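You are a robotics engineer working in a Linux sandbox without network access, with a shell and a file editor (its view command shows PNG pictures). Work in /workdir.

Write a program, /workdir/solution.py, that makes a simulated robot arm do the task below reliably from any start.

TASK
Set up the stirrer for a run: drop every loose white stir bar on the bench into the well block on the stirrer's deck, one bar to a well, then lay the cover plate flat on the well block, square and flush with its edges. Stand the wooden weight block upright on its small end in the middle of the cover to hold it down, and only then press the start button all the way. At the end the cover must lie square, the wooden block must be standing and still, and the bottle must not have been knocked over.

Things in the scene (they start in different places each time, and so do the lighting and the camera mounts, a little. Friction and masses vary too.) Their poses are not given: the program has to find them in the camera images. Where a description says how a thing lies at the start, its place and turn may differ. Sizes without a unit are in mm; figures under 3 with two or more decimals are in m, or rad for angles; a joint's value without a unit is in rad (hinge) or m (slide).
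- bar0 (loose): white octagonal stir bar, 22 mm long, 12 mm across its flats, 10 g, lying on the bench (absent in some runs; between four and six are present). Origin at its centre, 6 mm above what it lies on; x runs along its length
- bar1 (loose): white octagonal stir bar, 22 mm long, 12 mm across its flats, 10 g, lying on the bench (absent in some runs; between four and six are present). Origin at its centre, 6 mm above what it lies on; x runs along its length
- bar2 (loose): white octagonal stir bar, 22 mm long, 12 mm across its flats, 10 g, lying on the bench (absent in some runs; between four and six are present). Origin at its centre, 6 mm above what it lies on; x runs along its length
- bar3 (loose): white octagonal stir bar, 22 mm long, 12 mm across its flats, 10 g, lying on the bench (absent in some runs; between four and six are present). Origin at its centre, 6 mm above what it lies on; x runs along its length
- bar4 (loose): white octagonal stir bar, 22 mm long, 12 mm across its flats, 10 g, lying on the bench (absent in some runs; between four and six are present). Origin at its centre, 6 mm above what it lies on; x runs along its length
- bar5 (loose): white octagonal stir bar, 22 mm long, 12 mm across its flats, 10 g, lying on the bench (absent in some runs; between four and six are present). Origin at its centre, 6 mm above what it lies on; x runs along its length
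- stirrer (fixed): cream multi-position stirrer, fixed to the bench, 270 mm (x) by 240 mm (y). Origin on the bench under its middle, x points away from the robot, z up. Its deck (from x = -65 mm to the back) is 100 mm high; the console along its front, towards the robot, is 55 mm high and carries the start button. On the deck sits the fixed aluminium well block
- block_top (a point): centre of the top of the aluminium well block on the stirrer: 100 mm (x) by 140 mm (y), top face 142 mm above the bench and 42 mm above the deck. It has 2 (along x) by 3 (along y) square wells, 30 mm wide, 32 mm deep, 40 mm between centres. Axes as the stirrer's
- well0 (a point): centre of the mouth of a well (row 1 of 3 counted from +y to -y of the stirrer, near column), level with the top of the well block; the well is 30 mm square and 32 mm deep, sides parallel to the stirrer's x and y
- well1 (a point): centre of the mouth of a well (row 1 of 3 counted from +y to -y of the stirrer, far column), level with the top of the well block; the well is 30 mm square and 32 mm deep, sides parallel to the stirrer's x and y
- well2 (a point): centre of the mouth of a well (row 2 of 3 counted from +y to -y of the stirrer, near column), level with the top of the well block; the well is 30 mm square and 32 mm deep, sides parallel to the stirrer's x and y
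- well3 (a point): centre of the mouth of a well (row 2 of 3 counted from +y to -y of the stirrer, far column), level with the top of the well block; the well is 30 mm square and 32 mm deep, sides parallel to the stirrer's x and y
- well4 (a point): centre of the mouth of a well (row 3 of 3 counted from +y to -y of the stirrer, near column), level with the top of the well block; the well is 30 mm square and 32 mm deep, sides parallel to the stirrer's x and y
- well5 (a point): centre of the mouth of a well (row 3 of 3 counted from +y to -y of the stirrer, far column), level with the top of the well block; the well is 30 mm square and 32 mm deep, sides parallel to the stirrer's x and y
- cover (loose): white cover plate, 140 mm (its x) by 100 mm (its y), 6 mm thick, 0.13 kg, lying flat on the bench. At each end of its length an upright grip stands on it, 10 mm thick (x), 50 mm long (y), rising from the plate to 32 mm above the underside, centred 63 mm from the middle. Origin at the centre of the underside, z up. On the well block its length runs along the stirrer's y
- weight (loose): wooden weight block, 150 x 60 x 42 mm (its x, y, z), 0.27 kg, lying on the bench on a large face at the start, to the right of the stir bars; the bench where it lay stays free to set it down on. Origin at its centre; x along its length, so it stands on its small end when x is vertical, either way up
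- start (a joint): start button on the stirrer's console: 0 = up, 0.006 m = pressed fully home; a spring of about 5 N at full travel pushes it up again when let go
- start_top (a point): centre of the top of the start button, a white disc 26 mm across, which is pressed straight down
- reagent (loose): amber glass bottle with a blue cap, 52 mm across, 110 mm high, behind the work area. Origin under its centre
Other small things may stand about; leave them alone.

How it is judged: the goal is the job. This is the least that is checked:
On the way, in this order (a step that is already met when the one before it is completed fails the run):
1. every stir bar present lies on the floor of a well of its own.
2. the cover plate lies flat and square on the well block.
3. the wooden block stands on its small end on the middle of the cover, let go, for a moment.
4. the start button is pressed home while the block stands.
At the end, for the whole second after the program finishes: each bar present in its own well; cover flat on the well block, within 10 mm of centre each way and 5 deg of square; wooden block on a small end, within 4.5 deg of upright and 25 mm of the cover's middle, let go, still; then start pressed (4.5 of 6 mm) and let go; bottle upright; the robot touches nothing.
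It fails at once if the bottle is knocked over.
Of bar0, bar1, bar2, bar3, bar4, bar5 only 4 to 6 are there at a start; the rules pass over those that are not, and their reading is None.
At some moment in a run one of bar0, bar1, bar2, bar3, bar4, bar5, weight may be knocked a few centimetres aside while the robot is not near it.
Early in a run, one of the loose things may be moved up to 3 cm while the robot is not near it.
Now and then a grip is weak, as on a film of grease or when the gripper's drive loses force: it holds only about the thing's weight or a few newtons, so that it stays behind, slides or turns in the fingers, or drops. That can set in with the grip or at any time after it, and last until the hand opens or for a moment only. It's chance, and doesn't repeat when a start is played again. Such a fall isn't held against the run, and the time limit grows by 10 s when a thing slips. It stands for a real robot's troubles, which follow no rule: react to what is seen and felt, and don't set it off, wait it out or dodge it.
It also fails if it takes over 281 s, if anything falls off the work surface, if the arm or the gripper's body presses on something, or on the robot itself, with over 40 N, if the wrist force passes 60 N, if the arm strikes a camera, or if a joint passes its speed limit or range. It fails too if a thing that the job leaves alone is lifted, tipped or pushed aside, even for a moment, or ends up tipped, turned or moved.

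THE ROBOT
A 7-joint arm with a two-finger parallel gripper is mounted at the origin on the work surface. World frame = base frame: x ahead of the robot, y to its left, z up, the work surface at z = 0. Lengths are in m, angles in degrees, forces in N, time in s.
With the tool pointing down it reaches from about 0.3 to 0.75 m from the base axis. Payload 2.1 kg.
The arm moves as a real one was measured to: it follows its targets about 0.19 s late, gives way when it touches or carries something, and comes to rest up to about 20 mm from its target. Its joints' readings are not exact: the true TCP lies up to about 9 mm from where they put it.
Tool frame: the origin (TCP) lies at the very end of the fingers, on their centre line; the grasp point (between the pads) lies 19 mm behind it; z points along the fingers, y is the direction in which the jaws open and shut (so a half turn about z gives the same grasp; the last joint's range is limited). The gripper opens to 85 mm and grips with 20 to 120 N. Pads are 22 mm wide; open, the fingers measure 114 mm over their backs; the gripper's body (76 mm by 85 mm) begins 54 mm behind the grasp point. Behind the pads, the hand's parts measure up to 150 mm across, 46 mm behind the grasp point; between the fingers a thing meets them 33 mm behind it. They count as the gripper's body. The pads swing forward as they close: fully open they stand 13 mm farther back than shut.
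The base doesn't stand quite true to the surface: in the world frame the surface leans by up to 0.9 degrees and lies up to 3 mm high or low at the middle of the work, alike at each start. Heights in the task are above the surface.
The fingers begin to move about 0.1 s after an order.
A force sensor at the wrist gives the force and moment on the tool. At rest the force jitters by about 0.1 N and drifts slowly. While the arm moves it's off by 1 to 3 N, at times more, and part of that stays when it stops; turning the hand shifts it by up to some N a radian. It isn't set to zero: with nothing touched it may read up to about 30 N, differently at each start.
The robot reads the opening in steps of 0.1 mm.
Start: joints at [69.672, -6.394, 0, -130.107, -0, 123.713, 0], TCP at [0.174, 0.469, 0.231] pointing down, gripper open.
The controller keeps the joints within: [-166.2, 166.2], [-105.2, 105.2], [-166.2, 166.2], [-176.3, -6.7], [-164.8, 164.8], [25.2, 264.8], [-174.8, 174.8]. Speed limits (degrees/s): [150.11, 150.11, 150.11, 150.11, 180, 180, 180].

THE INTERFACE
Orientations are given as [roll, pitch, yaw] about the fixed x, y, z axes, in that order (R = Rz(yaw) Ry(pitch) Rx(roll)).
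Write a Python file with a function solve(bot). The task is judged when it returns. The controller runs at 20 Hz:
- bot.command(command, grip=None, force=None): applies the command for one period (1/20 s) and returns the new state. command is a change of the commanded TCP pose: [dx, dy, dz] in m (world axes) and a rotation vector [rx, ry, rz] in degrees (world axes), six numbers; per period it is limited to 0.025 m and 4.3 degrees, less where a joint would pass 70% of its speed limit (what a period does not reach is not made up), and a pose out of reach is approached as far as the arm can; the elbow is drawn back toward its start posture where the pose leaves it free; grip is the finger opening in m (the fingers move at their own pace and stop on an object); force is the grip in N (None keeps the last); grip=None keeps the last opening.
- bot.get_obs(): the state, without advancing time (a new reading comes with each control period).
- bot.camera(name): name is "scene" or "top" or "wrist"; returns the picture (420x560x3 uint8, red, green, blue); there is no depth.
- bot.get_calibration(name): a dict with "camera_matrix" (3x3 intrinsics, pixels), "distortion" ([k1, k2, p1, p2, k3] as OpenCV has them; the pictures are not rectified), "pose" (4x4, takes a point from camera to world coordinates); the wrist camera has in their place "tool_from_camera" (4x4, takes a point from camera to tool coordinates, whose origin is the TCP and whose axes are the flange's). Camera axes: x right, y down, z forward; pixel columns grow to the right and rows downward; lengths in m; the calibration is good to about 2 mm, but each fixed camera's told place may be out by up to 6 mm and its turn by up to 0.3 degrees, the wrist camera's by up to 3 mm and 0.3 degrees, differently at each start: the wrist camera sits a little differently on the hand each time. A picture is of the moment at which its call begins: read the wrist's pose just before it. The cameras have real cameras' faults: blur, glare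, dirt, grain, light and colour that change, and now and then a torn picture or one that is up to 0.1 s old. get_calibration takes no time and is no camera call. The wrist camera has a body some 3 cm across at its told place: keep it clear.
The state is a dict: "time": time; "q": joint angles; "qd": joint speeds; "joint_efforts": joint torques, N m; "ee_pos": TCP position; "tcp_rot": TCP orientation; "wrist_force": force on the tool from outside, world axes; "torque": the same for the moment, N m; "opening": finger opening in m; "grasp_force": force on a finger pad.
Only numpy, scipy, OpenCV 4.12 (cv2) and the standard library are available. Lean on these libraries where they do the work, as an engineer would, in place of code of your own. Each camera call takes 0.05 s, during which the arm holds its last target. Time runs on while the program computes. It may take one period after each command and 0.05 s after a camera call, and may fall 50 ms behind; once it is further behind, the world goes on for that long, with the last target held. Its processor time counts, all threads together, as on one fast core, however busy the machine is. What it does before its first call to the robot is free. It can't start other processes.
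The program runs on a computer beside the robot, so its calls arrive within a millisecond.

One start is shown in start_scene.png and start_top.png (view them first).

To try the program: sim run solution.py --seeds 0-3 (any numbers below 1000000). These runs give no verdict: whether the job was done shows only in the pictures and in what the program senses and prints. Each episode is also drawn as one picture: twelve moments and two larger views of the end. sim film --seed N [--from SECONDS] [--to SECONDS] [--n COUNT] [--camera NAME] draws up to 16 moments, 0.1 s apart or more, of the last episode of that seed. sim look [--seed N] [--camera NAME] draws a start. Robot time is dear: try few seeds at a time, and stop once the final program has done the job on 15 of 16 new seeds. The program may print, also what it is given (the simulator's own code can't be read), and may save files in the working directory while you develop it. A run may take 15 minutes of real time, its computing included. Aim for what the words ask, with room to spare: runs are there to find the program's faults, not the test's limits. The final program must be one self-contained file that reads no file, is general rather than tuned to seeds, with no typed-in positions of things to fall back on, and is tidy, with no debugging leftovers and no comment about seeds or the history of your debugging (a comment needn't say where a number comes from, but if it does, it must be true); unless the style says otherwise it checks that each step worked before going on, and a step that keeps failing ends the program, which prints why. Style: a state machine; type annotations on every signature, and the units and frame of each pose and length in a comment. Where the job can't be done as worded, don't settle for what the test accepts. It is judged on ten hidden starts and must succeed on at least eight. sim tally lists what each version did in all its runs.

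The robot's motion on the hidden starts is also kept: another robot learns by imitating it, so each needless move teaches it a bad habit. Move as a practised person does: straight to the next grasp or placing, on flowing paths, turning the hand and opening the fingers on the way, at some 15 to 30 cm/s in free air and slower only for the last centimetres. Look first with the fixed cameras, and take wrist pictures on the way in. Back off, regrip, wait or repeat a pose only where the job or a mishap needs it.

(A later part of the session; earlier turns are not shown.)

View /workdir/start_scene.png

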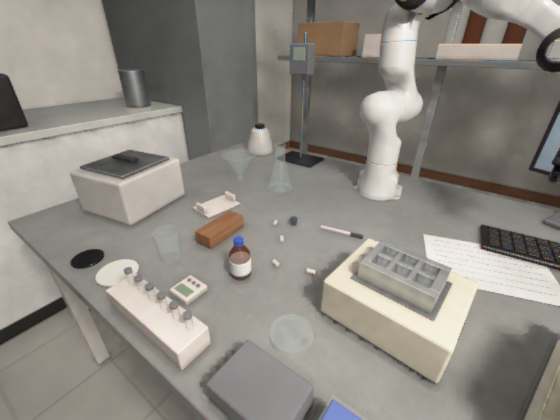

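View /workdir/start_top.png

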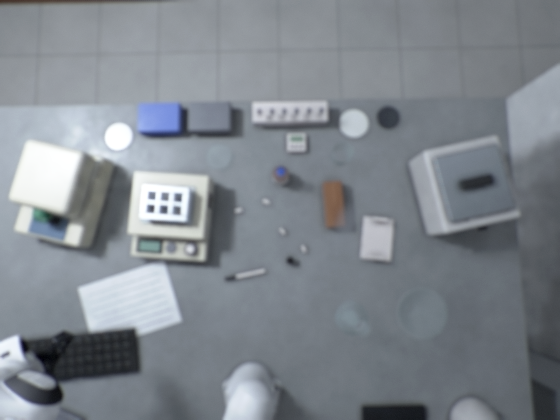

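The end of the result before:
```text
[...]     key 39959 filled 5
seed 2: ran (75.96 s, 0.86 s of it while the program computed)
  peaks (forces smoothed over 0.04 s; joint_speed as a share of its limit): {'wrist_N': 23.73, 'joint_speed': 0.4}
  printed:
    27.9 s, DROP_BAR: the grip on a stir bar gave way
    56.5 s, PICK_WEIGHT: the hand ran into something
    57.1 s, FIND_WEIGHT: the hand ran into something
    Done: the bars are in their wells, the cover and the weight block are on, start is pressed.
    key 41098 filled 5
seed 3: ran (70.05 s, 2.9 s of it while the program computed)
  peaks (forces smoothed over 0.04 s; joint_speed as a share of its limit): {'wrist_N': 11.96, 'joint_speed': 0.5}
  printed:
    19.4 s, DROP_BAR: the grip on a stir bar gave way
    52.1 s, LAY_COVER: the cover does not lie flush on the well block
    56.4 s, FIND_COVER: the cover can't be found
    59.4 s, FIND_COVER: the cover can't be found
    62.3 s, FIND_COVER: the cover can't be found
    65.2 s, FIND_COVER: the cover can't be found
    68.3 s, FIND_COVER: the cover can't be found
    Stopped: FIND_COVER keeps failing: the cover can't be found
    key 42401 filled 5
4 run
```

```bash
cd /workdir && cat src/a_head.py src/b_vision.py
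```

```bash
cd /workdir && cat src/c_arm.py
```

```bash
cd /workdir && cat src/d_world.py
```

```bash
cd /workdir && head -c 29000 src/e_job.py
```

```bash
cd /workdir && tail -c +29001 src/e_job.py; cat src/z_dev.py rv.py ed.py
```

```text
"""Set up the stirrer: bars into the wells, cover on, weight block upright on it, press start.

Units: lengths in m, angles in degrees, forces in N, times in s, unless a comment says otherwise.
Frames: "world" is the robot's base frame, "tool" is the TCP's, and the "block frame" has its
origin at the centre of the well block's top and the stirrer's axes.
A `Frame` is a 4x4 matrix that takes a thing's own coordinates to the frame named beside it.
A `Pose` is a TCP pose in the world, [x, y, z, yaw, pitch, roll]: at zero angles the tool points
straight down with its x along the world's, and pitch turns it about the axis of the jaws.
"""
from __future__ import annotations

import copy
import itertools
from dataclasses import dataclass
from enum import Enum, auto
from functools import cached_property, lru_cache
from typing import Any, Callable, Sequence

import cv2
import numpy as np
from scipy.ndimage import gaussian_filter1d
from scipy.optimize import linear_sum_assignment
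from scipy.spatial import ConvexHull
from scipy.spatial.transform import Rotation

cv2.setNumThreads(1)

Array = np.ndarray
Frame = np.ndarray
Pose = np.ndarray
Vector = Sequence[float] | np.ndarray
Box = tuple[Vector, Vector]  # lowest and highest corner, m, in the owner's frame

# ---------------------------------------------------------------------------------- the things
BAR_LENGTH, BAR_WIDTH = 0.022, 0.012  # m
BARS_LEAST, BARS_MOST = 4, 6
BLOCK_HEIGHT = 0.142  # m, top of the well block above the bench
WELL_HALF, WELL_DEPTH = 0.015, 0.032  # m
# Mouths of the wells, m, block frame; the row farthest from the bars comes first.
WELLS = np.array([(x, y, 0.0) for y in (0.04, 0.0, -0.04) for x in (0.02, -0.02)])
WELL_BLOCK: Box = ((-0.05, -0.07, -0.042), (0.05, 0.07, 0.0))  # m, block frame
DECK: Box = ((-0.10, -0.12, -0.142), (0.10, 0.12, -0.042))  # m, block frame
CONSOLE: Box = ((-0.17, -0.12, -0.142), (-0.10, 0.12, -0.087))  # m, block frame
BUTTON = np.array([-0.1315, -0.0755, -0.066])  # m, block frame: centre of the button's top
BUTTON_TRAVEL = 0.006  # m
PLATE: Box = ((-0.07, -0.05, 0.0), (0.07, 0.05, 0.006))  # m, cover frame
GRIP_X = 0.063  # m, cover frame: middle of a grip
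GRIPS: list[Box] = [((x - 0.005, -0.025, 0.006), (x + 0.005, 0.025, 0.032))  # m, cover frame
                    for x in (-GRIP_X, GRIP_X)]
WEIGHT_HALF = np.array([0.075, 0.030, 0.021])  # m, weight frame
WEIGHT_BOX: Box = (tuple(-WEIGHT_HALF), tuple(WEIGHT_HALF))
BOTTLE_HEIGHT = 0.110  # m
# The bottle as a stack of balls: (height above the bench, radius), m.
BOTTLE_BALLS = ((0.015, 0.027), (0.03, 0.027), (0.045, 0.027), (0.06, 0.027), (0.08, 0.019),
                (0.10, 0.016))
SEARCH_AREA = (0.28, 0.82, -0.62, 0.50)  # m, world: x and y limits of the bench the arm works on


class StepFailed(Exception):
    """The job can't go on; the message says why."""


class Mishap(Exception):
    """A step went wrong and may be tried again; the message says how."""


# ------------------------------------------------------------------------------------ geometry
def frame(position: Vector, yaw: float = 0.0, pitch: float = 0.0, roll: float = 0.0) -> Frame:
    """Frame from a position (m) and angles (deg), both in the parent frame."""
    result = np.eye(4)
    result[:3, :3] = Rotation.from_euler("ZYX", [yaw, pitch, roll], degrees=True).as_matrix()
    result[:3, 3] = position
    return result


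def tool_frame(pose: Pose) -> Frame:
    """Tool-to-world frame of a pose."""
    result = np.eye(4)
    result[:3, :3] = Rotation.from_euler("ZXY", pose[[3, 5, 4]], degrees=True).as_matrix() * [1, -1, -1]
    result[:3, 3] = pose[:3]
    return result


def pose_of(tool: Frame) -> Pose:
    """Pose of a tool-to-world frame."""
    turn = Rotation.from_matrix(tool[:3, :3] * [1, -1, -1])
    yaw, roll, pitch = turn.as_euler("ZXY", degrees=True)
    return np.r_[tool[:3, 3], yaw, pitch, roll]


def raised(pose: Pose, height: float) -> Pose:
    """A pose moved straight up by a height (m)."""
    return pose + (0, 0, height, 0, 0, 0)


def backed(pose: Pose, distance: float) -> Pose:
    """A pose moved back along the fingers by a distance (m)."""
    return np.r_[apply(tool_frame(pose), (0, 0, -distance)), pose[3:]]


def above(pose: Pose, height: float) -> Pose:
    """A pose a height (m) higher: back along the fingers, or straight up if they lie flat."""
    upright = -tool_frame(pose)[2, 2]
    return backed(pose, height / upright) if upright > 0.8 else raised(pose, height)


def apply(to_parent: Frame, points: Vector) -> Array:
    """Points (m) taken from a frame to its parent."""
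    return np.asarray(points) @ to_parent[:3, :3].T + to_parent[:3, 3]


def relative(to_parent: Frame, points: Vector) -> Array:
    """Points (m) taken from the parent into a frame."""
    return (np.asarray(points) - to_parent[:3, 3]) @ to_parent[:3, :3]


def nudged(start: Frame, change: Array) -> Frame:
    """A frame shifted by change[:3] (m) and turned on the spot by change[3:] (deg), parent axes."""
    result = start.copy()
    result[:3, 3] += change[:3]
    result[:3, :3] = cv2.Rodrigues(np.radians(change[3:]))[0] @ start[:3, :3]
    return result


def twist(goal: Frame, start: Frame) -> Array:
    """Shift (m) and rotation vector (rad) from one frame to another, parent axes."""
    turn = Rotation.from_matrix(goal[:3, :3] @ start[:3, :3].T)
    return np.r_[goal[:3, 3] - start[:3, 3], turn.as_rotvec()]


def heading(thing: Frame) -> float:
    """Direction of a frame's x axis about the parent's z, deg."""
    return float(np.degrees(np.arctan2(thing[1, 0], thing[0, 0])))


def slant(axis: Array) -> float:
    """Angle between a unit axis, either way along it, and the parent's z, deg."""
    return float(np.degrees(np.arccos(min(abs(axis[2]), 1.0))))


def wrap(angle: float, period: float = 360.0) -> float:
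    """The equivalent angle nearest to zero, deg."""
    return (angle + period / 2) % period - period / 2


def norm(vector: Vector) -> float:
    return float(np.linalg.norm(vector))


def corners(box: Box) -> Array:
    """The eight corners of a box, m, in its owner's frame."""
    return np.array(list(itertools.product(*zip(*box))), float)


def over(box: Box, point: Array, margin: float = 0.0) -> bool:
    """Whether a point (m, owner's frame) lies within the box's outline grown by a margin (m)."""
    return all(box[0][i] - margin <= point[i] <= box[1][i] + margin for i in (0, 1))


@lru_cache(maxsize=None)
def skin(box: Box) -> Array:
    """A grid of points on a box's top and sides, m, in its owner's frame."""
    axes = [np.linspace(low, high, int((high - low) / 0.012) + 2) for low, high in zip(*box)]
    grid = np.stack(np.meshgrid(*axes), -1).reshape(-1, 3)
    return grid[(grid == box[1]).any(1) | (grid[:, :2] == box[0][:2]).any(1)]


def tip_retreat(opening: float) -> float:
    """How far the fingertips stand behind the TCP (m) at an opening (m)."""
    return 0.0575 - float(np.sqrt(0.0575 ** 2 - (opening / 2 - 0.0057) ** 2))


def finger_parts(opening: float) -> list[Array]:
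    """Corners of the convex parts of both fingers, m, tool frame, at an opening (m)."""
    tip, gap = -tip_retreat(opening), opening / 2

    def section(half_x: float, inner: float, outer: float, z: float) -> list[Vector]:
        return [(x, y, z) for x in (-half_x, half_x) for y in (inner, outer)]

    pad = (section(0.011, gap, gap + 0.007, tip) + section(0.011, gap, gap + 0.0145, tip - 0.014)
           + section(0.011, gap, gap + 0.0145, tip - 0.038))
    links = (section(0.014, gap + 0.001, gap + 0.016, tip - 0.036)
             + section(0.015, gap + 0.001, gap + 0.033, tip - 0.050)
             + section(0.0195, 0.007, 0.068, -0.100))
    return [np.array(part) * (1, side, 1) for part in (pad, links) for side in (-1, 1)]


@lru_cache(maxsize=None)
def hand_planes(opening: float) -> list[Array]:
    """Face planes (m, tool frame) of each convex part of the hand: fingers, body and camera."""
    ring = np.radians(np.arange(22.5, 360, 45))
    body = np.array([(0.041 * np.cos(a), 0.046 * np.sin(a), z) for a in ring for z in (-0.073, -0.25)])
    camera = corners(((-0.092, -0.026, -0.16), (-0.04, 0.01, -0.124)))
    return [np.unique(ConvexHull(part).equations.round(6), axis=0)
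            for part in finger_parts(opening) + [body, camera]]


def hand_clearance(tool: Frame, opening: float, balls: Array) -> float:
    """Least distance (m) from the hand to balls [x, y, z, radius] (m, world)."""
    points = relative(tool, balls[:, :3]).T
    return min(float(((planes[:, :3] @ points + planes[:, 3:]).max(0) - balls[:, 3]).min(initial=1.0))
               for planes in hand_planes(opening))


# --------------------------------------------------------------------------------- edge models
# An edge model has a row per sample: point (m, the thing's frame), unit tangent, and polarity
# (+1: brighter to the left of the tangent, -1: darker, 0: either).
def polyline(points: Sequence[Vector], spacing: float, polarity: int) -> Array:
    """Edge samples every `spacing` (m) along straight lines through points (m)."""
    rows = []
    for start, end in itertools.pairwise(np.array(points, float)):
        length = norm(end - start)
        count = max(1, round(length / spacing))
        rows += [np.r_[start + (i + 0.5) / count * (end - start), (end - start) / length, polarity]
                 for i in range(count)]
    return np.array(rows)


def rectangle(centre: Vector, half_x: float, half_y: float, spacing: float, polarity: int) -> Array:
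    """Edge samples round a level rectangle; lengths in m, in the thing's frame."""
    signs = ((-1, -1), (1, -1), (1, 1), (-1, 1), (-1, -1))
    return polyline([np.add(centre, (i * half_x, j * half_y, 0)) for i, j in signs], spacing, polarity)


def circle(centre: Vector, radius: float, polarity: int) -> Array:
    """Edge samples round a level circle; lengths in m, in the thing's frame."""
    angles = np.linspace(0, 2 * np.pi, 21)
    return polyline([np.add(centre, (radius * np.cos(a), radius * np.sin(a), 0)) for a in angles],
                    radius, polarity)


def unhidden(edges: Array, eye: Array, boxes: Sequence[Box]) -> Array:
    """The samples that no box hides from the eye (m, the thing's frame)."""
    ray = eye - edges[:, :3] + 1e-9
    seen = np.ones(len(edges), bool)
    for low, high in boxes:
        near = (np.add(low, 0.001) - edges[:, :3]) / ray
        far = (np.add(high, -0.001) - edges[:, :3]) / ray
        seen &= np.maximum(np.minimum(near, far).max(1), 0) >= np.maximum(near, far).min(1)
    return edges[seen]


class Prism:
    """Edges of a convex prism along x; `profile` is its (y, z) outline, anticlockwise, m."""

    def __init__(self, profile: Sequence[Vector], length: float, spacing: float) -> None:
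        back, front = (np.array([(x, y, z) for y, z in profile]) for x in (-length / 2, length / 2))
        sides = np.cross(np.roll(front, -1, 0) - front, (1, 0, 0))
        along = np.array([1.0, 0.0, 0.0])
        lines = []  # start, end, and the normals of the faces to the left and to the right
        for i in range(len(profile)):
            lines += [(front[i - 1], front[i], along, sides[i - 1]),
                      (back[i], back[i - 1], -along, sides[i - 1]),
                      (back[i], front[i], sides[i - 1], sides[i])]
        self.rows = np.array([np.r_[row, left, right] for start, end, left, right in lines
                              for row in polyline([start, end], spacing, 0)])
        self.corners = np.vstack([back, front])  # m, the prism's frame

    def _facing(self, eye: Array) -> tuple[Array, Array]:
        ray = eye - self.rows[:, :3]
        return (self.rows[:, 7:10] * ray).sum(1) > 0, (self.rows[:, 10:13] * ray).sum(1) > 0

    def outline(self, eye: Array) -> Array:
        """The silhouette from the eye (m, the prism's frame), brighter inside."""
        left, right = self._facing(eye)
        return np.c_[self.rows[:, :6], np.where(left, 1, -1)][left != right]

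    def outline_and_ends(self, eye: Array) -> Array:
        """The silhouette, once more without polarity, and the ends' rims, from the eye (m)."""
        left, right = self._facing(eye)
        rims = left & right & (np.abs(self.rows[:, 3]) < 0.5)
        return np.vstack([self.outline(eye), self.rows[(left != right) | rims, :7]])


BAR = Prism([(0.0065 * np.cos(a), 0.0065 * np.sin(a)) for a in np.radians(np.arange(22.5, 360, 45))],
            BAR_LENGTH, 0.0018)
WEIGHT = Prism([WEIGHT_HALF[1:] * sign for sign in ((-1, -1), (1, -1), (1, 1), (-1, 1))],
               2 * WEIGHT_HALF[0], 0.004)
# m, block frame: the well block, its foot plate, the deck, the display and the button.
BLOCK_EDGES = np.vstack([rectangle(well, WELL_HALF, WELL_HALF, 0.006, 0) for well in WELLS]
                        + [rectangle((0, 0, 0), 0.05, 0.07, 0.007, 0)])
HOUSING_EDGES = np.vstack([rectangle((0, 0, -0.041), 0.060, 0.080, 0.008, -1),
                           rectangle((0, 0, -0.043), 0.099, 0.119, 0.012, 0),
                           rectangle((-0.130, 0.0575, -0.086), 0.022, 0.042, 0.007, -1),
                           rectangle((-0.130, 0.0575, -0.086), 0.015, 0.034, 0.007, 1),
                           circle(BUTTON, 0.013, 1)])
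PLATE_EDGES = rectangle((0, 0, PLATE[1][2]), 0.07, 0.05, 0.004, 1)  # m, cover frame
GRIP_EDGES = np.vstack([rectangle((x, 0, 0.032), 0.005, 0.025, 0.005, 0)  # m, cover frame
                        for x in (-GRIP_X, GRIP_X)])


def stirrer_edges(eye: Array) -> Array:
    """The stirrer's edges seen from the eye (m, block frame)."""
    return np.vstack([BLOCK_EDGES, unhidden(HOUSING_EDGES, eye, (WELL_BLOCK, DECK))])


def cover_edges(eye: Array) -> Array:
    """The cover's edges seen from the eye (m, cover frame)."""
    return np.vstack([GRIP_EDGES, unhidden(PLATE_EDGES, eye, GRIPS)])


def pad_edges(opening: float) -> Array:
    """Outline of the two finger pads as the wrist camera sees it, m, tool frame."""
    tip, gap = -tip_retreat(opening), opening / 2
    line = np.array([(-0.011, gap + 0.0067, tip - 0.006), (-0.011, gap + 0.0067, tip),
                     (-0.011, gap, tip), (0.011, gap, tip), (0.011, gap, tip - 0.02)])
    return np.vstack([polyline(line, 0.0015, 1), polyline(line * (1, -1, 1), 0.0015, -1)])


# ------------------------------------------------------------------------------------ pictures
class View:
    """A picture, the camera's place when it was taken, and the parts of it to be ignored."""

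    def __init__(self, image: Array, calibration: dict[str, Any], camera: Frame, doubt: float = 0.01) -> None:
        self.image = image
        self.calibration = calibration
        self.camera = camera  # camera to world
        self.doubt = doubt  # m: how far off things located in this picture may be
        self.hidden = np.zeros(image.shape[:2], np.uint8)
        self._log = cv2.log(cv2.GaussianBlur(image.astype(np.float32), (5, 5), 0.8) + 20)

    def _mix(self, red: float, green: float, blue: float) -> Array:
< truncated lines 323-378 >
...and a margin (pixels) ignored."""
        other = copy.copy(self)
        mask = np.max([self.silhouette(solid) for solid in solids], 0)
        other.hidden = self.hidden | cv2.dilate(mask, np.ones((2 * margin + 1,) * 2, np.uint8))
        return other

    def plan(self, channel: Array, area: Vector, height: float, cell: float) -> tuple[Array, Array]:
        """A channel seen from above, and where that is valid; rows run along y, columns along x.

        `area` holds the x and y limits and `height` the level (m, world); `cell` is m per pixel.
        """
        blocks = [int((area[i + 1] - area[i]) / cell / 4) + 1 for i in (0, 2)]
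        x, y = np.meshgrid(*[area[2 * i] + cell * (4 * np.arange(n) + 1.5) for i, n in enumerate(blocks)])
        coarse = self.project(np.stack([x, y, np.full_like(x, height)], -1)).astype(np.float32)
        pixels = cv2.resize(coarse, None, fx=4, fy=4)
        return (cv2.remap(channel, pixels, None, cv2.INTER_LINEAR, borderMode=cv2.BORDER_REPLICATE),
                cv2.remap(self.hidden, pixels, None, cv2.INTER_NEAREST, borderValue=1) == 0)


def sample(image: Array, pixels: Array) -> Array:
    """Interpolated values at a two-dimensional array of pixels."""
    return cv2.remap(image, pixels.astype(np.float32), None, cv2.INTER_LINEAR,
                     borderMode=cv2.BORDER_REPLICATE)


def disc(diameter: float, cell: float) -> Array:
    """Round structuring element; both lengths in m."""
    return cv2.getStructuringElement(cv2.MORPH_ELLIPSE, (int(diameter / cell) | 1,) * 2)


# -------------------------------------------------------------------------------- pose fitting
EdgeModel = Callable[[Array], Array]


def edge_profiles(view: View, channel: str, model: EdgeModel, thing: Frame,
                  reach: int) -> tuple[Array, Array]:
    """Edge strength within `reach` pixels across each model edge, and its pixels per m and deg."""
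    edges = model(relative(thing, view.camera[:3, 3]))
    edges = edges[view.shows(apply(thing, edges[:, :3]))]
    if not len(edges):
        return np.zeros((0, 2 * reach + 1)), np.zeros((0, 6))
    points = apply(thing, edges[:, :3])
    pixels = view.project(points)
    along = view.project(points + 0.001 * edges[:, 3:6] @ thing[:3, :3].T) - pixels
    along /= np.linalg.norm(along, axis=1, keepdims=True) + 1e-9
    left = along[:, ::-1] * (1, -1)
    across = pixels[:, None] + np.arange(-reach - 1, reach + 2)[:, None] * left[:, None]
    values = sum(sample(getattr(view, channel), across + k * along[:, None]) for k in (-2, 0, 2)) / 3
    slope = (values[:, 2:] - values[:, :-2]) / 2
    slope = np.where(edges[:, 6:] == 0, np.abs(slope), np.maximum(slope * edges[:, 6:], 0))
    strength = slope / (slope + 0.03)
    inner = strength[:, 1:-1]
    inner *= np.where((inner >= strength[:, 2:]) & (inner >= strength[:, :-2]), 1.0, 0.5)
    shift = np.stack([((view.project(points + step) - pixels) * left).sum(1) / 1e-4
                      for step in np.eye(3) * 1e-4], 1)
    return strength, np.c_[shift, np.radians(np.cross(points - thing[:3, 3], shift))]


def fit(views: Sequence[View], channel: str, model: EdgeModel, guess: Frame, search: Vector,
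        slack: Vector) -> tuple[Frame, float]:
    """Lay an edge model on pictures; returns its frame (world) and the share of edges found.

    `search` is the half-range of a grid search and `slack` the uncertainty left for the
    refinement, both [x, y, z in m, turns about x, y, z in deg] along the world's axes.
    """
    def measure(thing: Frame, reach: int) -> tuple[Array, Array]:
        parts = [edge_profiles(view, channel, model, thing, reach) for view in views]
        return np.vstack([part[0] for part in parts]), np.vstack([part[1] for part in parts])

    thing, slack = guess, np.array(slack, float)
    for spans in (np.array(search), 0.3 * np.array(search)):
        gain = measure(thing, 1)[1]
        if len(gain) < 12:
            return guess, 0.0
        pixels = np.percentile(np.abs(gain) * spans, 90, axis=0)
        reach, step = int(min(norm(pixels) + 4, 110)), max(pixels.max() / 7, 1.0)
        strength, gain = measure(thing, reach)
        strength = gaussian_filter1d(strength, 0.6 * step, axis=1)
        axes = [np.linspace(-span, span, 2 * int(np.ceil(size / step)) + 1)
                for span, size in zip(spans, pixels)]
        changes = np.stack(np.meshgrid(*axes), -1).reshape(-1, 6)
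        columns = np.clip(np.rint(changes @ gain.T) + reach, 0, 2 * reach).astype(int)
        thing = nudged(thing, changes[strength[np.arange(len(gain)), columns].sum(1).argmax()])

    offsets, total = np.arange(-8, 9), np.zeros(6)
    for windows in ((3.0, 3.0, 2.5, 2.0), (2.0, 1.5, 1.5, 1.2)):  # pixels
        strength, gain = measure(thing, 8)
        gain, change = gain * slack, np.zeros(6)
        for window in np.repeat(windows, 2):
            pull = strength ** 2 * np.exp(-0.5 * ((offsets - (gain @ change)[:, None]) / window) ** 2)
            mass = pull.sum(1) + 1e-9
            weighted = gain.T * (mass / (mass + 0.15))
            change = np.linalg.solve(weighted @ gain + 4 * np.eye(6),
                                     weighted @ (pull @ offsets / mass) - 4 * total)
        thing = nudged(thing, change * slack)
        total += change
    strength = measure(thing, 2)[0]
    if len(strength) < 12:
        return guess, 0.0
    return thing, float((strength[:, 1:4].max(1) > 0.25).mean())


def level(shift: float, turn: float) -> Vector:
    """Search range on a level surface: shift in m, turn about the vertical in deg."""
    return shift, shift, 0.0, 0.0, 0.0, turn


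# ----------------------------------------------------------------------------------- detectors
def find_stirrer(top: View, scene: View) -> Frame:
    """Block frame to world, from the pattern of six dark wells."""
    cell, half = 0.003, 19  # m per pixel, pixels
    plan = top.plan(top.light, SEARCH_AREA, BLOCK_HEIGHT, cell)[0]
    grid = np.stack(np.meshgrid(*[np.arange(-half, half + 1) * cell] * 2, [0.0]), -1)[:, :, 0]
    matches = []
    for yaw in range(-40, 41, 4):
        local = relative(frame((0, 0, 0), yaw), grid)
        wells = (np.abs(local[:, :, None] - WELLS).max(-1) < WELL_HALF).any(-1)
        inside = (np.abs(local[..., 0]) < 0.044) & (np.abs(local[..., 1]) < 0.064)
        pattern = cv2.GaussianBlur(1 - wells.astype(np.float32), (0, 0), 1.2)
        scores = cv2.matchTemplate(plan, (pattern - pattern[inside].mean()) * inside, cv2.TM_CCOEFF_NORMED)
        _, score, _, place = cv2.minMaxLoc(scores)
        matches.append((score, place, yaw))
    score, place, yaw = max(matches)
    if score < 0.4:
        raise StepFailed("the well block is not to be seen")
    guess = frame(np.r_[SEARCH_AREA[::2] + (np.array(place) + half) * cell, BLOCK_HEIGHT], yaw)
    return fit([top, scene], "light", stirrer_edges, guess, level(0.012, 4), level(0.005, 2))[0]


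def find_bottle(views: Sequence[View], area: Vector, bench: float) -> Array | None:
    """Foot of the bottle (m, world) from its blue cap, within an area (m, world), or None."""
    cell, total = 0.003, 0.0  # m per pixel
    for view in views:
        plan, valid = view.plan(view.blue, area, bench + BOTTLE_HEIGHT - 0.005, cell)
        spot = cv2.morphologyEx(cv2.GaussianBlur(plan, (0, 0), 1.0), cv2.MORPH_TOPHAT, disc(0.05, cell))
        total = total + cv2.GaussianBlur(spot * valid, (0, 0), 3.0) / len(views)
    _, score, _, place = cv2.minMaxLoc(total)
    return np.r_[area[::2] + np.array(place) * cell, bench] if score > 0.15 else None


def find_cover(views: Sequence[View], height: float) -> tuple[Frame, float]:
    """Cover frame to world and the fit's quality, for a cover lying at a height (m, world)."""
    cell, white = 0.004, 0.0  # m per pixel
    half_x, half_y = round(PLATE[1][0] / cell), round(PLATE[1][1] / cell)
    for view in views:
        plan, valid = view.plan(view.light, SEARCH_AREA, height + PLATE[1][2], cell)
        lift = plan - cv2.medianBlur((plan * 45).astype(np.uint8), 71).astype(np.float32) / 45
        white = white + np.clip(lift / max(0.4 * float(np.percentile(lift, 98)), 0.03), 0, 1) * valid
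    rows, columns = white.shape
    size = int(np.hypot(rows, columns))
    matches = []
    for yaw in range(-90, 90, 6):
        turn = cv2.getRotationMatrix2D((columns / 2, rows / 2), yaw, 1.0)
        turn[:, 2] += ((size - columns) / 2, (size - rows) / 2)
        turned = cv2.warpAffine(white, turn, (size, size))
        ends, sides = cv2.blur(turned, (3, 2 * half_y + 1)), cv2.blur(turned, (2 * half_x + 1, 3))
        around = np.max([np.roll(strip, way * (half + 4), axis) for way in (-1, 1)
                         for strip, half, axis in ((ends, half_x, 1), (sides, half_y, 0))], 0)
        _, score, _, place = cv2.minMaxLoc(cv2.blur(turned, (2 * half_x - 1, 2 * half_y - 1)) - 0.7 * around)
        matches.append((score, yaw, cv2.invertAffineTransform(turn) @ np.r_[place, 1.0]))
    fits = [fit(views, "light", cover_edges, frame(np.r_[SEARCH_AREA[::2] + place * cell, height], yaw),
                level(0.014, 8), level(0.005, 3))
            for _, yaw, place in sorted(matches, key=lambda match: match[0])[-3:]]
    return max(fits, key=lambda result: result[1])


def wood_mask(view: View) -> Array:
    """Pixels much browner than the picture as a whole."""
    plain, brownest = np.percentile(view.wood[::3, ::3], (25, 99.8))
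    brown = (view.wood - plain > max(0.4 * (brownest - plain), 0.12)) & (view.hidden == 0)
    return cv2.morphologyEx(brown.astype(np.uint8), cv2.MORPH_OPEN, np.ones((3, 3), np.uint8))


def wood_overlap(view: View, mask: Array, weight: Frame) -> float:
    """How well the weight's silhouette (weight frame to world) matches the wood round it, 0 to 1."""
    shape = view.silhouette(apply(weight, WEIGHT.corners)) & (view.hidden == 0)
    near = mask & cv2.dilate(shape, np.ones((25, 25), np.uint8))
    return np.count_nonzero(shape & near) / max(np.count_nonzero(shape | near), 1)


def find_weight(top: View, scene: View, supports: Sequence[float], any_face: bool) -> Frame | None:
    """Weight frame to world, or None; it rests at one of the given heights (m, world)."""
    masks = wood_mask(top), wood_mask(scene)
    blobs = [blob for blob in cv2.findContours(masks[0], cv2.RETR_EXTERNAL, cv2.CHAIN_APPROX_NONE)[0]
             if over((SEARCH_AREA[::2], SEARCH_AREA[1::2]), top.on_level(blob.mean((0, 1)), 0.03))]
    if not blobs:
        return None
    outline = cv2.boxPoints(cv2.minAreaRect(max(blobs, key=cv2.contourArea)))
    sides = np.diff([top.on_level(pixel, 0.03) for pixel in outline[:3]], axis=0)
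    length = max(sides, key=norm)
    yaw = np.degrees(np.arctan2(length[1], length[0]))
    # height of the centre above the support (m), yaw, pitch, roll
    stances = [(WEIGHT_HALF[2], yaw, 0, 0)]
    if any_face:
        stances += [(WEIGHT_HALF[1], yaw, 0, 90)]
        stances += [(WEIGHT_HALF[0], yaw + turn, 90, 0) for turn in range(0, 180, 30)]
    guesses = [frame(top.on_level(outline.mean(0), support + rise), *angles)
               for support in supports for rise, *angles in stances]

    def overlap(weight: Frame) -> float:
        return (wood_overlap(top, masks[0], weight) + wood_overlap(scene, masks[1], weight)) / 2

    fits = [fit([top, scene], "wood", WEIGHT.outline, guess, level(0.012, 10), level(0.005, 5))[0]
            for guess in sorted(guesses, key=overlap)[-2:]]
    best = max(fits, key=overlap)
    return best if overlap(best) > 0.4 else None


def bar_patterns(yaws: Array) -> Array:
    """Sample points x + iy (m, about a bar's centre) by yaw (deg): three patches on it, eight round it."""
    patches = [[(x + i, j) for i in (-0.002, 0, 0.002) for j in (-0.002, 0.002)] for x in (-0.006, 0, 0.006)]
    patches += [[(x + i, y + j) for i in (-0.004, 0, 0.004) for j in (-0.001, 0.001)]
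                for x in (-0.012, 0, 0.012) for y in (-0.0115, 0.0115)]
    patches += [[(x + i, j) for i in (-0.001, 0.001) for j in (-0.004, 0, 0.004)] for x in (-0.0175, 0.0175)]
    return np.exp(1j * np.radians(yaws))[:, None, None] * (np.array(patches) @ (1, 1j))


def stands_alone(plan: Array, valid: Array, centre: tuple[int, int], shade: float, cell: float) -> bool:
    """Whether the patch of a shade at a pixel is small and wholly in view; `cell` is m per pixel."""
    size = int(0.11 / cell) | 1
    patch = cv2.getRectSubPix(plan, (size, size), centre)
    seen = cv2.getRectSubPix(valid.astype(np.uint8), (size, size), centre) > 0
    bright = (patch > (shade + np.median(patch[seen])) / 2) & seen
    _, labels, stats, _ = cv2.connectedComponentsWithStats(bright.astype(np.uint8), connectivity=4)
    label = labels[size // 2, size // 2]
    rim = cv2.dilate((labels == label).astype(np.uint8), np.ones((3, 3), np.uint8)) > 0
    return bool(label and stats[label, 4] * cell ** 2 < 8e-4 and max(stats[label, 2:4]) * cell < 0.05
                and seen[rim].all())


def find_bars(view: View, others: View, area: Vector, support: float, least: float,
              alone: bool = True) -> list[Frame]:
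    """Bar frames (to world) of bar-sized patches brighter than all round them by `least`.

    `others` is the same view with the known things ignored, `area` holds the x and y limits to
    search and `support` is the height the bars lie on (m, world). With `alone`, patches that are
    part of something larger are passed over.
    """
    cell, height = 0.0015, support + 0.008  # m per pixel, m
    plan, valid = view.plan(view.light, area, height, cell)
    free = others.plan(view.light, area, height, cell)[1]
    spots = cv2.GaussianBlur(plan, (0, 0), 2.5) - cv2.blur(plan, (25, 25))
    rows, columns = np.nonzero((spots == cv2.dilate(spots, np.ones((9, 9), np.uint8)))
                               & (spots > 0.4 * least) & free)
    yaws = np.arange(-90, 90, 10)
    patterns = bar_patterns(yaws) / cell
    shifts = np.array([complex(i, j) for i in (-1.5, 0, 1.5) for j in (-1.5, 0, 1.5)])
    bars: list[Frame] = []
    for k in np.argsort(-spots[rows, columns])[:40]:
        centres = complex(columns[k], rows[k]) + shifts
        pixels = (centres[:, None, None, None] + patterns).reshape(-1, 6)
        means = sample(plan, np.stack([pixels.real, pixels.imag], -1)).mean(1).reshape(9, len(yaws), -1)
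        contrast = means[..., :3].min(-1) - means[..., 3:].max(-1)
        fitness = contrast + means[..., :3].mean(-1) - means[..., 3:].mean(-1)
        i, j = np.unravel_index(fitness.argmax(), fitness.shape)
        place = np.r_[area[0] + centres[i].real * cell, area[2] + centres[i].imag * cell,
                      support + BAR_WIDTH / 2]
        if (contrast[i, j] > least and all(norm(place - bar[:3, 3]) > 0.011 for bar in bars)
                and (not alone or stands_alone(plan, valid, (int(columns[k]), int(rows[k])),
                                               means[i, j, :3].mean(), cell))):
            bars.append(frame(place, yaws[j]))
    return bars
```

```text
# ------------------------------------------------------------------------------------- the arm
PERIOD = 0.05  # s
FAST, SLOW, CREEP = 0.28, 0.07, 0.018  # m/s: in free air, close to things, feeling for a surface
TURN_RATE = 62.0  # deg/s
BLEND = 0.55  # s for which a descent overlaps the crossing before it
# Link twists (deg), lengths and offsets (m) in modified Denavit-Hartenberg form.
LINKS = ((0, 0, 0.333), (-90, 0, 0), (90, 0, 0.316), (90, 0.0825, 0), (-90, -0.0825, 0.384),
         (90, 0, 0), (90, 0.088, 0))
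FLANGE, TCP = 0.107, 0.2804  # m beyond the last joint
# The arm behaves as springs at its joints and flange that work against dry friction.
JOINT_SPRINGS = np.diag([40.0, 30, 50, 25, 35, 25, 10])  # N m/rad
FLANGE_SPRINGS = np.diag([400.0, 400, 400, 15, 15, 15])  # N/m, N m/rad
FRICTION = np.array([0.33, 0.95, 0.33, 0.9, 0.68, 0.74, 0.42])  # N m made up for at each joint
BUMP_FORCE = 12.0  # N, lasting for three periods


def joint_frames(joints: Array) -> Array:
    """The seven joints' frames (to world) at joint angles (deg)."""
    frames = [np.eye(4)]
    for (bend, length, offset), angle in zip(LINKS, np.radians(joints)):
        cb, sb, c, s = float(bend == 0), bend / 90, np.cos(angle), np.sin(angle)
        frames.append(frames[-1] @ np.array([[c, -s, 0, length], [s * cb, c * cb, -sb, -offset * sb],
                                             [s * sb, c * sb, cb, offset * cb], [0, 0, 0, 1]]))
    return np.array(frames[1:])


def kinematics(joints: Array, beyond: float) -> tuple[Frame, Array]:
    """Frame (to world) and Jacobian (per rad) at a distance (m) beyond the last joint; joints in deg."""
    frames = joint_frames(joints)
    end, axes = frames[-1].copy(), frames[:, :3, 2]
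    end[:3, 3] += beyond * end[:3, 2]
    return end, np.vstack([np.cross(axes, end[:3, 3] - frames[:, :3, 3]).T, axes.T])


def reachable(pose: Pose) -> bool:
    """Whether the arm takes a pose well clear of joint limits, a straight elbow and a straight wrist."""
    bearing, goal = np.degrees(np.arctan2(pose[1], pose[0])), tool_frame(pose)
    joints = np.array([bearing, 25, 0, -120, 0, 140, bearing - pose[3]])
    free = [0, 1, 3, 4, 5, 6]
    for _ in range(12):
        tool, jacobian = kinematics(joints, TCP)
        error, jacobian = twist(goal, tool), jacobian[:, free]
        if norm(error) < 0.002:
            return bool(-160 < joints[3] < -45 and abs(joints[4]) < 120 and 45 < joints[5] < 166
                        and abs(joints[6]) < 155)
        change = np.linalg.solve(jacobian.T @ jacobian + 1e-3 * np.eye(6), jacobian.T @ error)
        joints[free] += np.clip(np.degrees(change), -30, 30)
    return False


@dataclass
class Stroke:
    """One smooth movement; strokes that overlap in time add up to a rounded path."""
    start: float  # s, on the plan's clock
    duration: float  # s
    ramp: float  # s to gather speed, and again to lose it
    change: Pose

    def offset(self, clock: float) -> Pose:
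        """The part of the change made at a time (s) on the plan's clock."""
        def covered(time: float) -> float:
            phase = min(max(time / self.ramp, 0.0), 1.0)
            return self.ramp * (phase ** 3 - phase ** 4 / 2) + max(time - self.ramp, 0.0)

        span, time = self.duration - self.ramp, clock - self.start
        return self.change * (covered(time) - covered(time - span)) / span


@dataclass
class Load:
    """What the fingers hold."""
    name: str
    width: float  # m
    origin: Array  # m, world: the TCP when it was gripped


class Arm:
    """Follows a plan of strokes, making up for the arm's friction and sag."""

    def __init__(self, bot: Any) -> None:
        self.bot = bot
        self.state = bot.get_obs()
        self.goal = pose_of(self.tool)  # where the plan ends
        self.strokes: list[Stroke] = []
        self.clock = 0.0  # s; stands still while no command is sent
        self.commanded = self.tool
        self.trail = [self.goal] * 6  # the planned poses of the last periods
        self.trim = np.zeros(6)  # m, rad, world: integrated error
        self.push = np.zeros(6)  # m, rad, world: lead that overcomes friction
        self.forces = [self.state["wrist_force"]] * 20  # N, world, of the last periods
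        self.grip: float | None = None  # m, ordered opening
        self.grip_force = 20.0  # N
        self.bump_force = BUMP_FORCE
        self.load: Load | None = None

    @property
    def tool(self) -> Frame:
        """Tool to world, as the joints report it."""
        return frame(self.state["ee_pos"], *self.state["tcp_rot"][::-1])

    @property
    def opening(self) -> float:
        """Finger opening, m."""
        return float(self.state["opening"])

    @property
    def speed(self) -> float:
        """Speed of the hand, m/s, with a radian of turn counted as 0.12 m."""
        motion = kinematics(self.state["q"], TCP)[1] @ np.radians(self.state["qd"])
        return norm(motion[:3]) + 0.12 * norm(motion[3:])

    @property
    def remaining(self) -> float:
        """Time to the end of the plan, s."""
        return max([0.0] + [stroke.start + stroke.duration - self.clock for stroke in self.strokes])

    def hand_solids(self) -> list[Array]:
        """Corners (m, world) of convex shapes that enclose the hand."""
        wrist = corners(((-0.05, -0.05, -TCP), (0.05, 0.05, -0.09)))
        return [apply(self.tool, part) for part in finger_parts(self.opening) + [wrist]]

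    def solids(self) -> list[Array]:
        """Corners (m, world) of convex shapes that roughly enclose the arm and the hand."""
        spine = np.vstack([np.zeros(3), joint_frames(self.state["q"])[[0, 2, 3, 4, 6], :3, 3]])
        ball = 0.09 * np.vstack([np.eye(3), -np.eye(3), corners(((-0.58,) * 3, (0.58,) * 3))])
        return [np.vstack([a + ball, b + ball]) for a, b in itertools.pairwise(spine)] + self.hand_solids()

    def planned(self, clock: float) -> Pose:
        """The plan's pose at a time (s) on its clock."""
        return self.goal + sum(stroke.offset(clock) - stroke.change for stroke in self.strokes)

    def move(self, goal: Pose, speed: float = FAST, blend: float = 0.0) -> float:
        """Add a stroke to a pose, begun `blend` s before the plan ends; returns its duration (s)."""
        change = goal - self.goal
        length = max(norm(change[:3]), norm(change[3:]) * FAST / TURN_RATE)  # m
        ramp = float(np.clip(np.sqrt(length / 0.45) * speed / FAST, 0.17, 0.55))
        duration = max(length / speed + ramp, 2 * ramp)
        self.strokes.append(Stroke(self.clock + max(self.remaining - blend, 0.0), duration, ramp, change))
        self.goal = goal.copy()
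        return duration

    def correct(self, goal: Pose) -> None:
        """Bend the plan, from now on, so that it ends at another pose."""
        left = self.remaining
        duration = self.move(goal, blend=np.inf)
        stroke = self.strokes[-1]
        if left - BLEND > duration:
            stroke.duration, stroke.ramp = left - BLEND, (left - BLEND) / 2

    def bow(self, sideways: Vector) -> None:
        """Swell the last stroke's path out by a vector (m, world) at its middle."""
        last = self.strokes[-1]
        half = last.duration / 2
        for start, way in ((last.start, 1), (last.start + half, -1)):
            self.strokes.append(Stroke(start, half, half / 2, way * np.r_[sideways, 0, 0, 0]))

    def stop(self) -> None:
        """Drop the rest of the plan and stay where the hand is."""
        self.goal = self.planned(self.clock)
        self.strokes = []
        here = pose_of(self.tool)
        if norm(here[:3] - self.goal[:3]) < 0.02:
            self.goal[:3] = here[:3]
            self.trail = [self.goal.copy()] * 6

    def brake(self) -> None:
        """Drop the rest of the plan and come smoothly to rest."""
        here = self.planned(self.clock)
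        velocity = (here - self.planned(self.clock - PERIOD)) / PERIOD
        self.strokes = [Stroke(self.clock - 0.3, 0.6, 0.3, 0.3 * velocity)]
        self.goal = here + 0.15 * velocity

    def _lead(self) -> Array:
        """How far (m, rad, world) to command beyond the plan for the hand to follow it."""
        before, now, after = (tool_frame(self.planned(self.clock + k * PERIOD)) for k in (-1, 0, 1))
        velocity = twist(after, before) / (2 * PERIOD)
        acceleration = (twist(after, now) - twist(now, before)) / PERIOD ** 2
        jacobian, at_flange = (kinematics(self.state["q"], beyond)[1] for beyond in (TCP, FLANGE))
        # The hand runs late, so it is compared with the plan of a few periods ago.
        error = twist(tool_frame((self.trail[0] + self.trail[1]) / 2), self.tool)
        slowness = (twist(tool_frame(self.trail[2]), tool_frame(self.trail[0])) / (2 * PERIOD)
                    - jacobian @ np.radians(self.state["qd"]))

        urge = np.linalg.pinv(jacobian) @ (0.3 * velocity + 0.7 * error)
        stiffness = JOINT_SPRINGS + at_flange.T @ FLANGE_SPRINGS @ at_flange
        breakaway = jacobian @ np.linalg.solve(stiffness, FRICTION * np.tanh(urge / 0.002))
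        self.push += 0.6 * (breakaway + 0.3 * error + 0.05 * slowness + 0.008 * acceleration - self.push)
        pace = norm((self.trail[-1] - self.trail[0]) * np.repeat([1, 0.0035], 3)) / (5 * PERIOD)  # m/s
        limit = np.repeat([0.004, 0.015], 3)
        self.trim += 1.6 * PERIOD * np.clip(error, -limit, limit) / (1 + (pace / 0.06) ** 2)
        self.trim = np.clip(self.trim, -6 * limit, 6 * limit)
        return self.trim + self.push

    def _watch(self) -> None:
        """Raise a mishap for a lost load, a grip that gives at the pick-up, or a bump."""
        if self.load:
            name, way = self.load.name, self.state["ee_pos"] - self.load.origin
            if self.opening < self.load.width - 0.005:
                self.load = None
                self.brake()
                raise Mishap(f"{name} slipped out of the fingers")
            if self.state["grasp_force"] < 0.35 * self.grip_force and norm(way) < 0.05:
                self.brake()
                raise Mishap(f"the grip on {name} gave way")
        excess = np.linalg.norm(self.forces[-3:] - np.median(self.forces, 0), axis=1)
        if excess.min() > self.bump_force:
            self.stop()
            self.forces = self.forces[-1:] * len(self.forces)
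            raise Mishap("the hand ran into something")

    def step(self) -> None:
        """Send one period of the plan."""
        self.clock += PERIOD
        self.strokes = [stroke for stroke in self.strokes
                        if stroke.start + stroke.duration > self.clock - PERIOD]
        self.trail = self.trail[1:] + [self.planned(self.clock)]
        lead = self._lead()
        target = nudged(tool_frame(self.trail[-1]), np.r_[lead[:3], np.degrees(lead[3:])])
        change = twist(target, self.commanded)
        change[3:] = np.degrees(change[3:])
        change /= max(1.0, norm(change[:3]) / 0.022, norm(change[3:]) / 4.0)
        self.commanded = nudged(self.commanded, change)
        self.state = self.bot.command(change, self.grip, self.grip_force)
        self.forces = self.forces[1:] + [self.state["wrist_force"]]
        self._watch()

    def run(self, left: float = 0.0, longest: float = np.inf) -> None:
        """Follow the plan until `left` s of it remain, for at most `longest` s."""
        end = self.clock + longest - 1e-6
        while self.remaining > left + 1e-6 and self.clock < end:
            self.step()

    def wait(self, duration: float) -> None:
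        """Follow the plan, or hold its end, for a time (s)."""
        for _ in range(round(duration / PERIOD)):
            self.step()

    def feel(self, surface: Pose, force: float, ease: float = 0.0, within: float = 0.016) -> bool:
        """Creep down until the wrist is pushed up by a force (N), then ease off by a height (m).

        The touch is expected at the pose `surface`, or up to `within` (m) above it.
        """
        self.move(raised(surface, -0.014), max(CREEP, within / 2), 0.17)
        trims = [self.trim.copy()] * 5
        while self.remaining > 0:
            self.step()
            trims = trims[1:] + [self.trim.copy()]
            lift = self.forces[-1][2] - np.median(self.forces[-14:-4], 0)[2]
            if lift > force and self.state["ee_pos"][2] < surface[2] + within:
                self.trim, self.push = trims[0], np.zeros(6)
                self.stop()
                self.goal[2] += ease
                self.step()
                return True
        return False

    def close(self, name: str, width: float, force: float) -> None:
        """Grip a thing of a width (m) with a force (N), and check that it is there."""
        self.grip, self.grip_force = 0.0, force
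        self.wait(0.2)
        for _ in range(20):
            before = self.opening
            self.step()
            if abs(self.opening - before) < 0.0004:
                break
        if not -0.004 < self.opening - width < 0.003:
            raise Mishap(f"the fingers closed to {self.opening * 1000:.0f} mm on {name}")
        self.load = Load(name, width, self.state["ee_pos"])

    def release(self, opening: float) -> None:
        """Open the fingers to an opening (m) and wait until they are nearly there."""
        self.load, self.grip = None, opening
        for _ in range(20):
            self.step()
            if self.opening > opening - 0.003:
                break

    def picture(self, camera: str) -> Array:
        """A picture; the arm holds its target meanwhile."""
        image = self.bot.camera(camera)
        self.state = self.bot.get_obs()
        self.trail = self.trail[1:] + self.trail[-1:]
        return image
```

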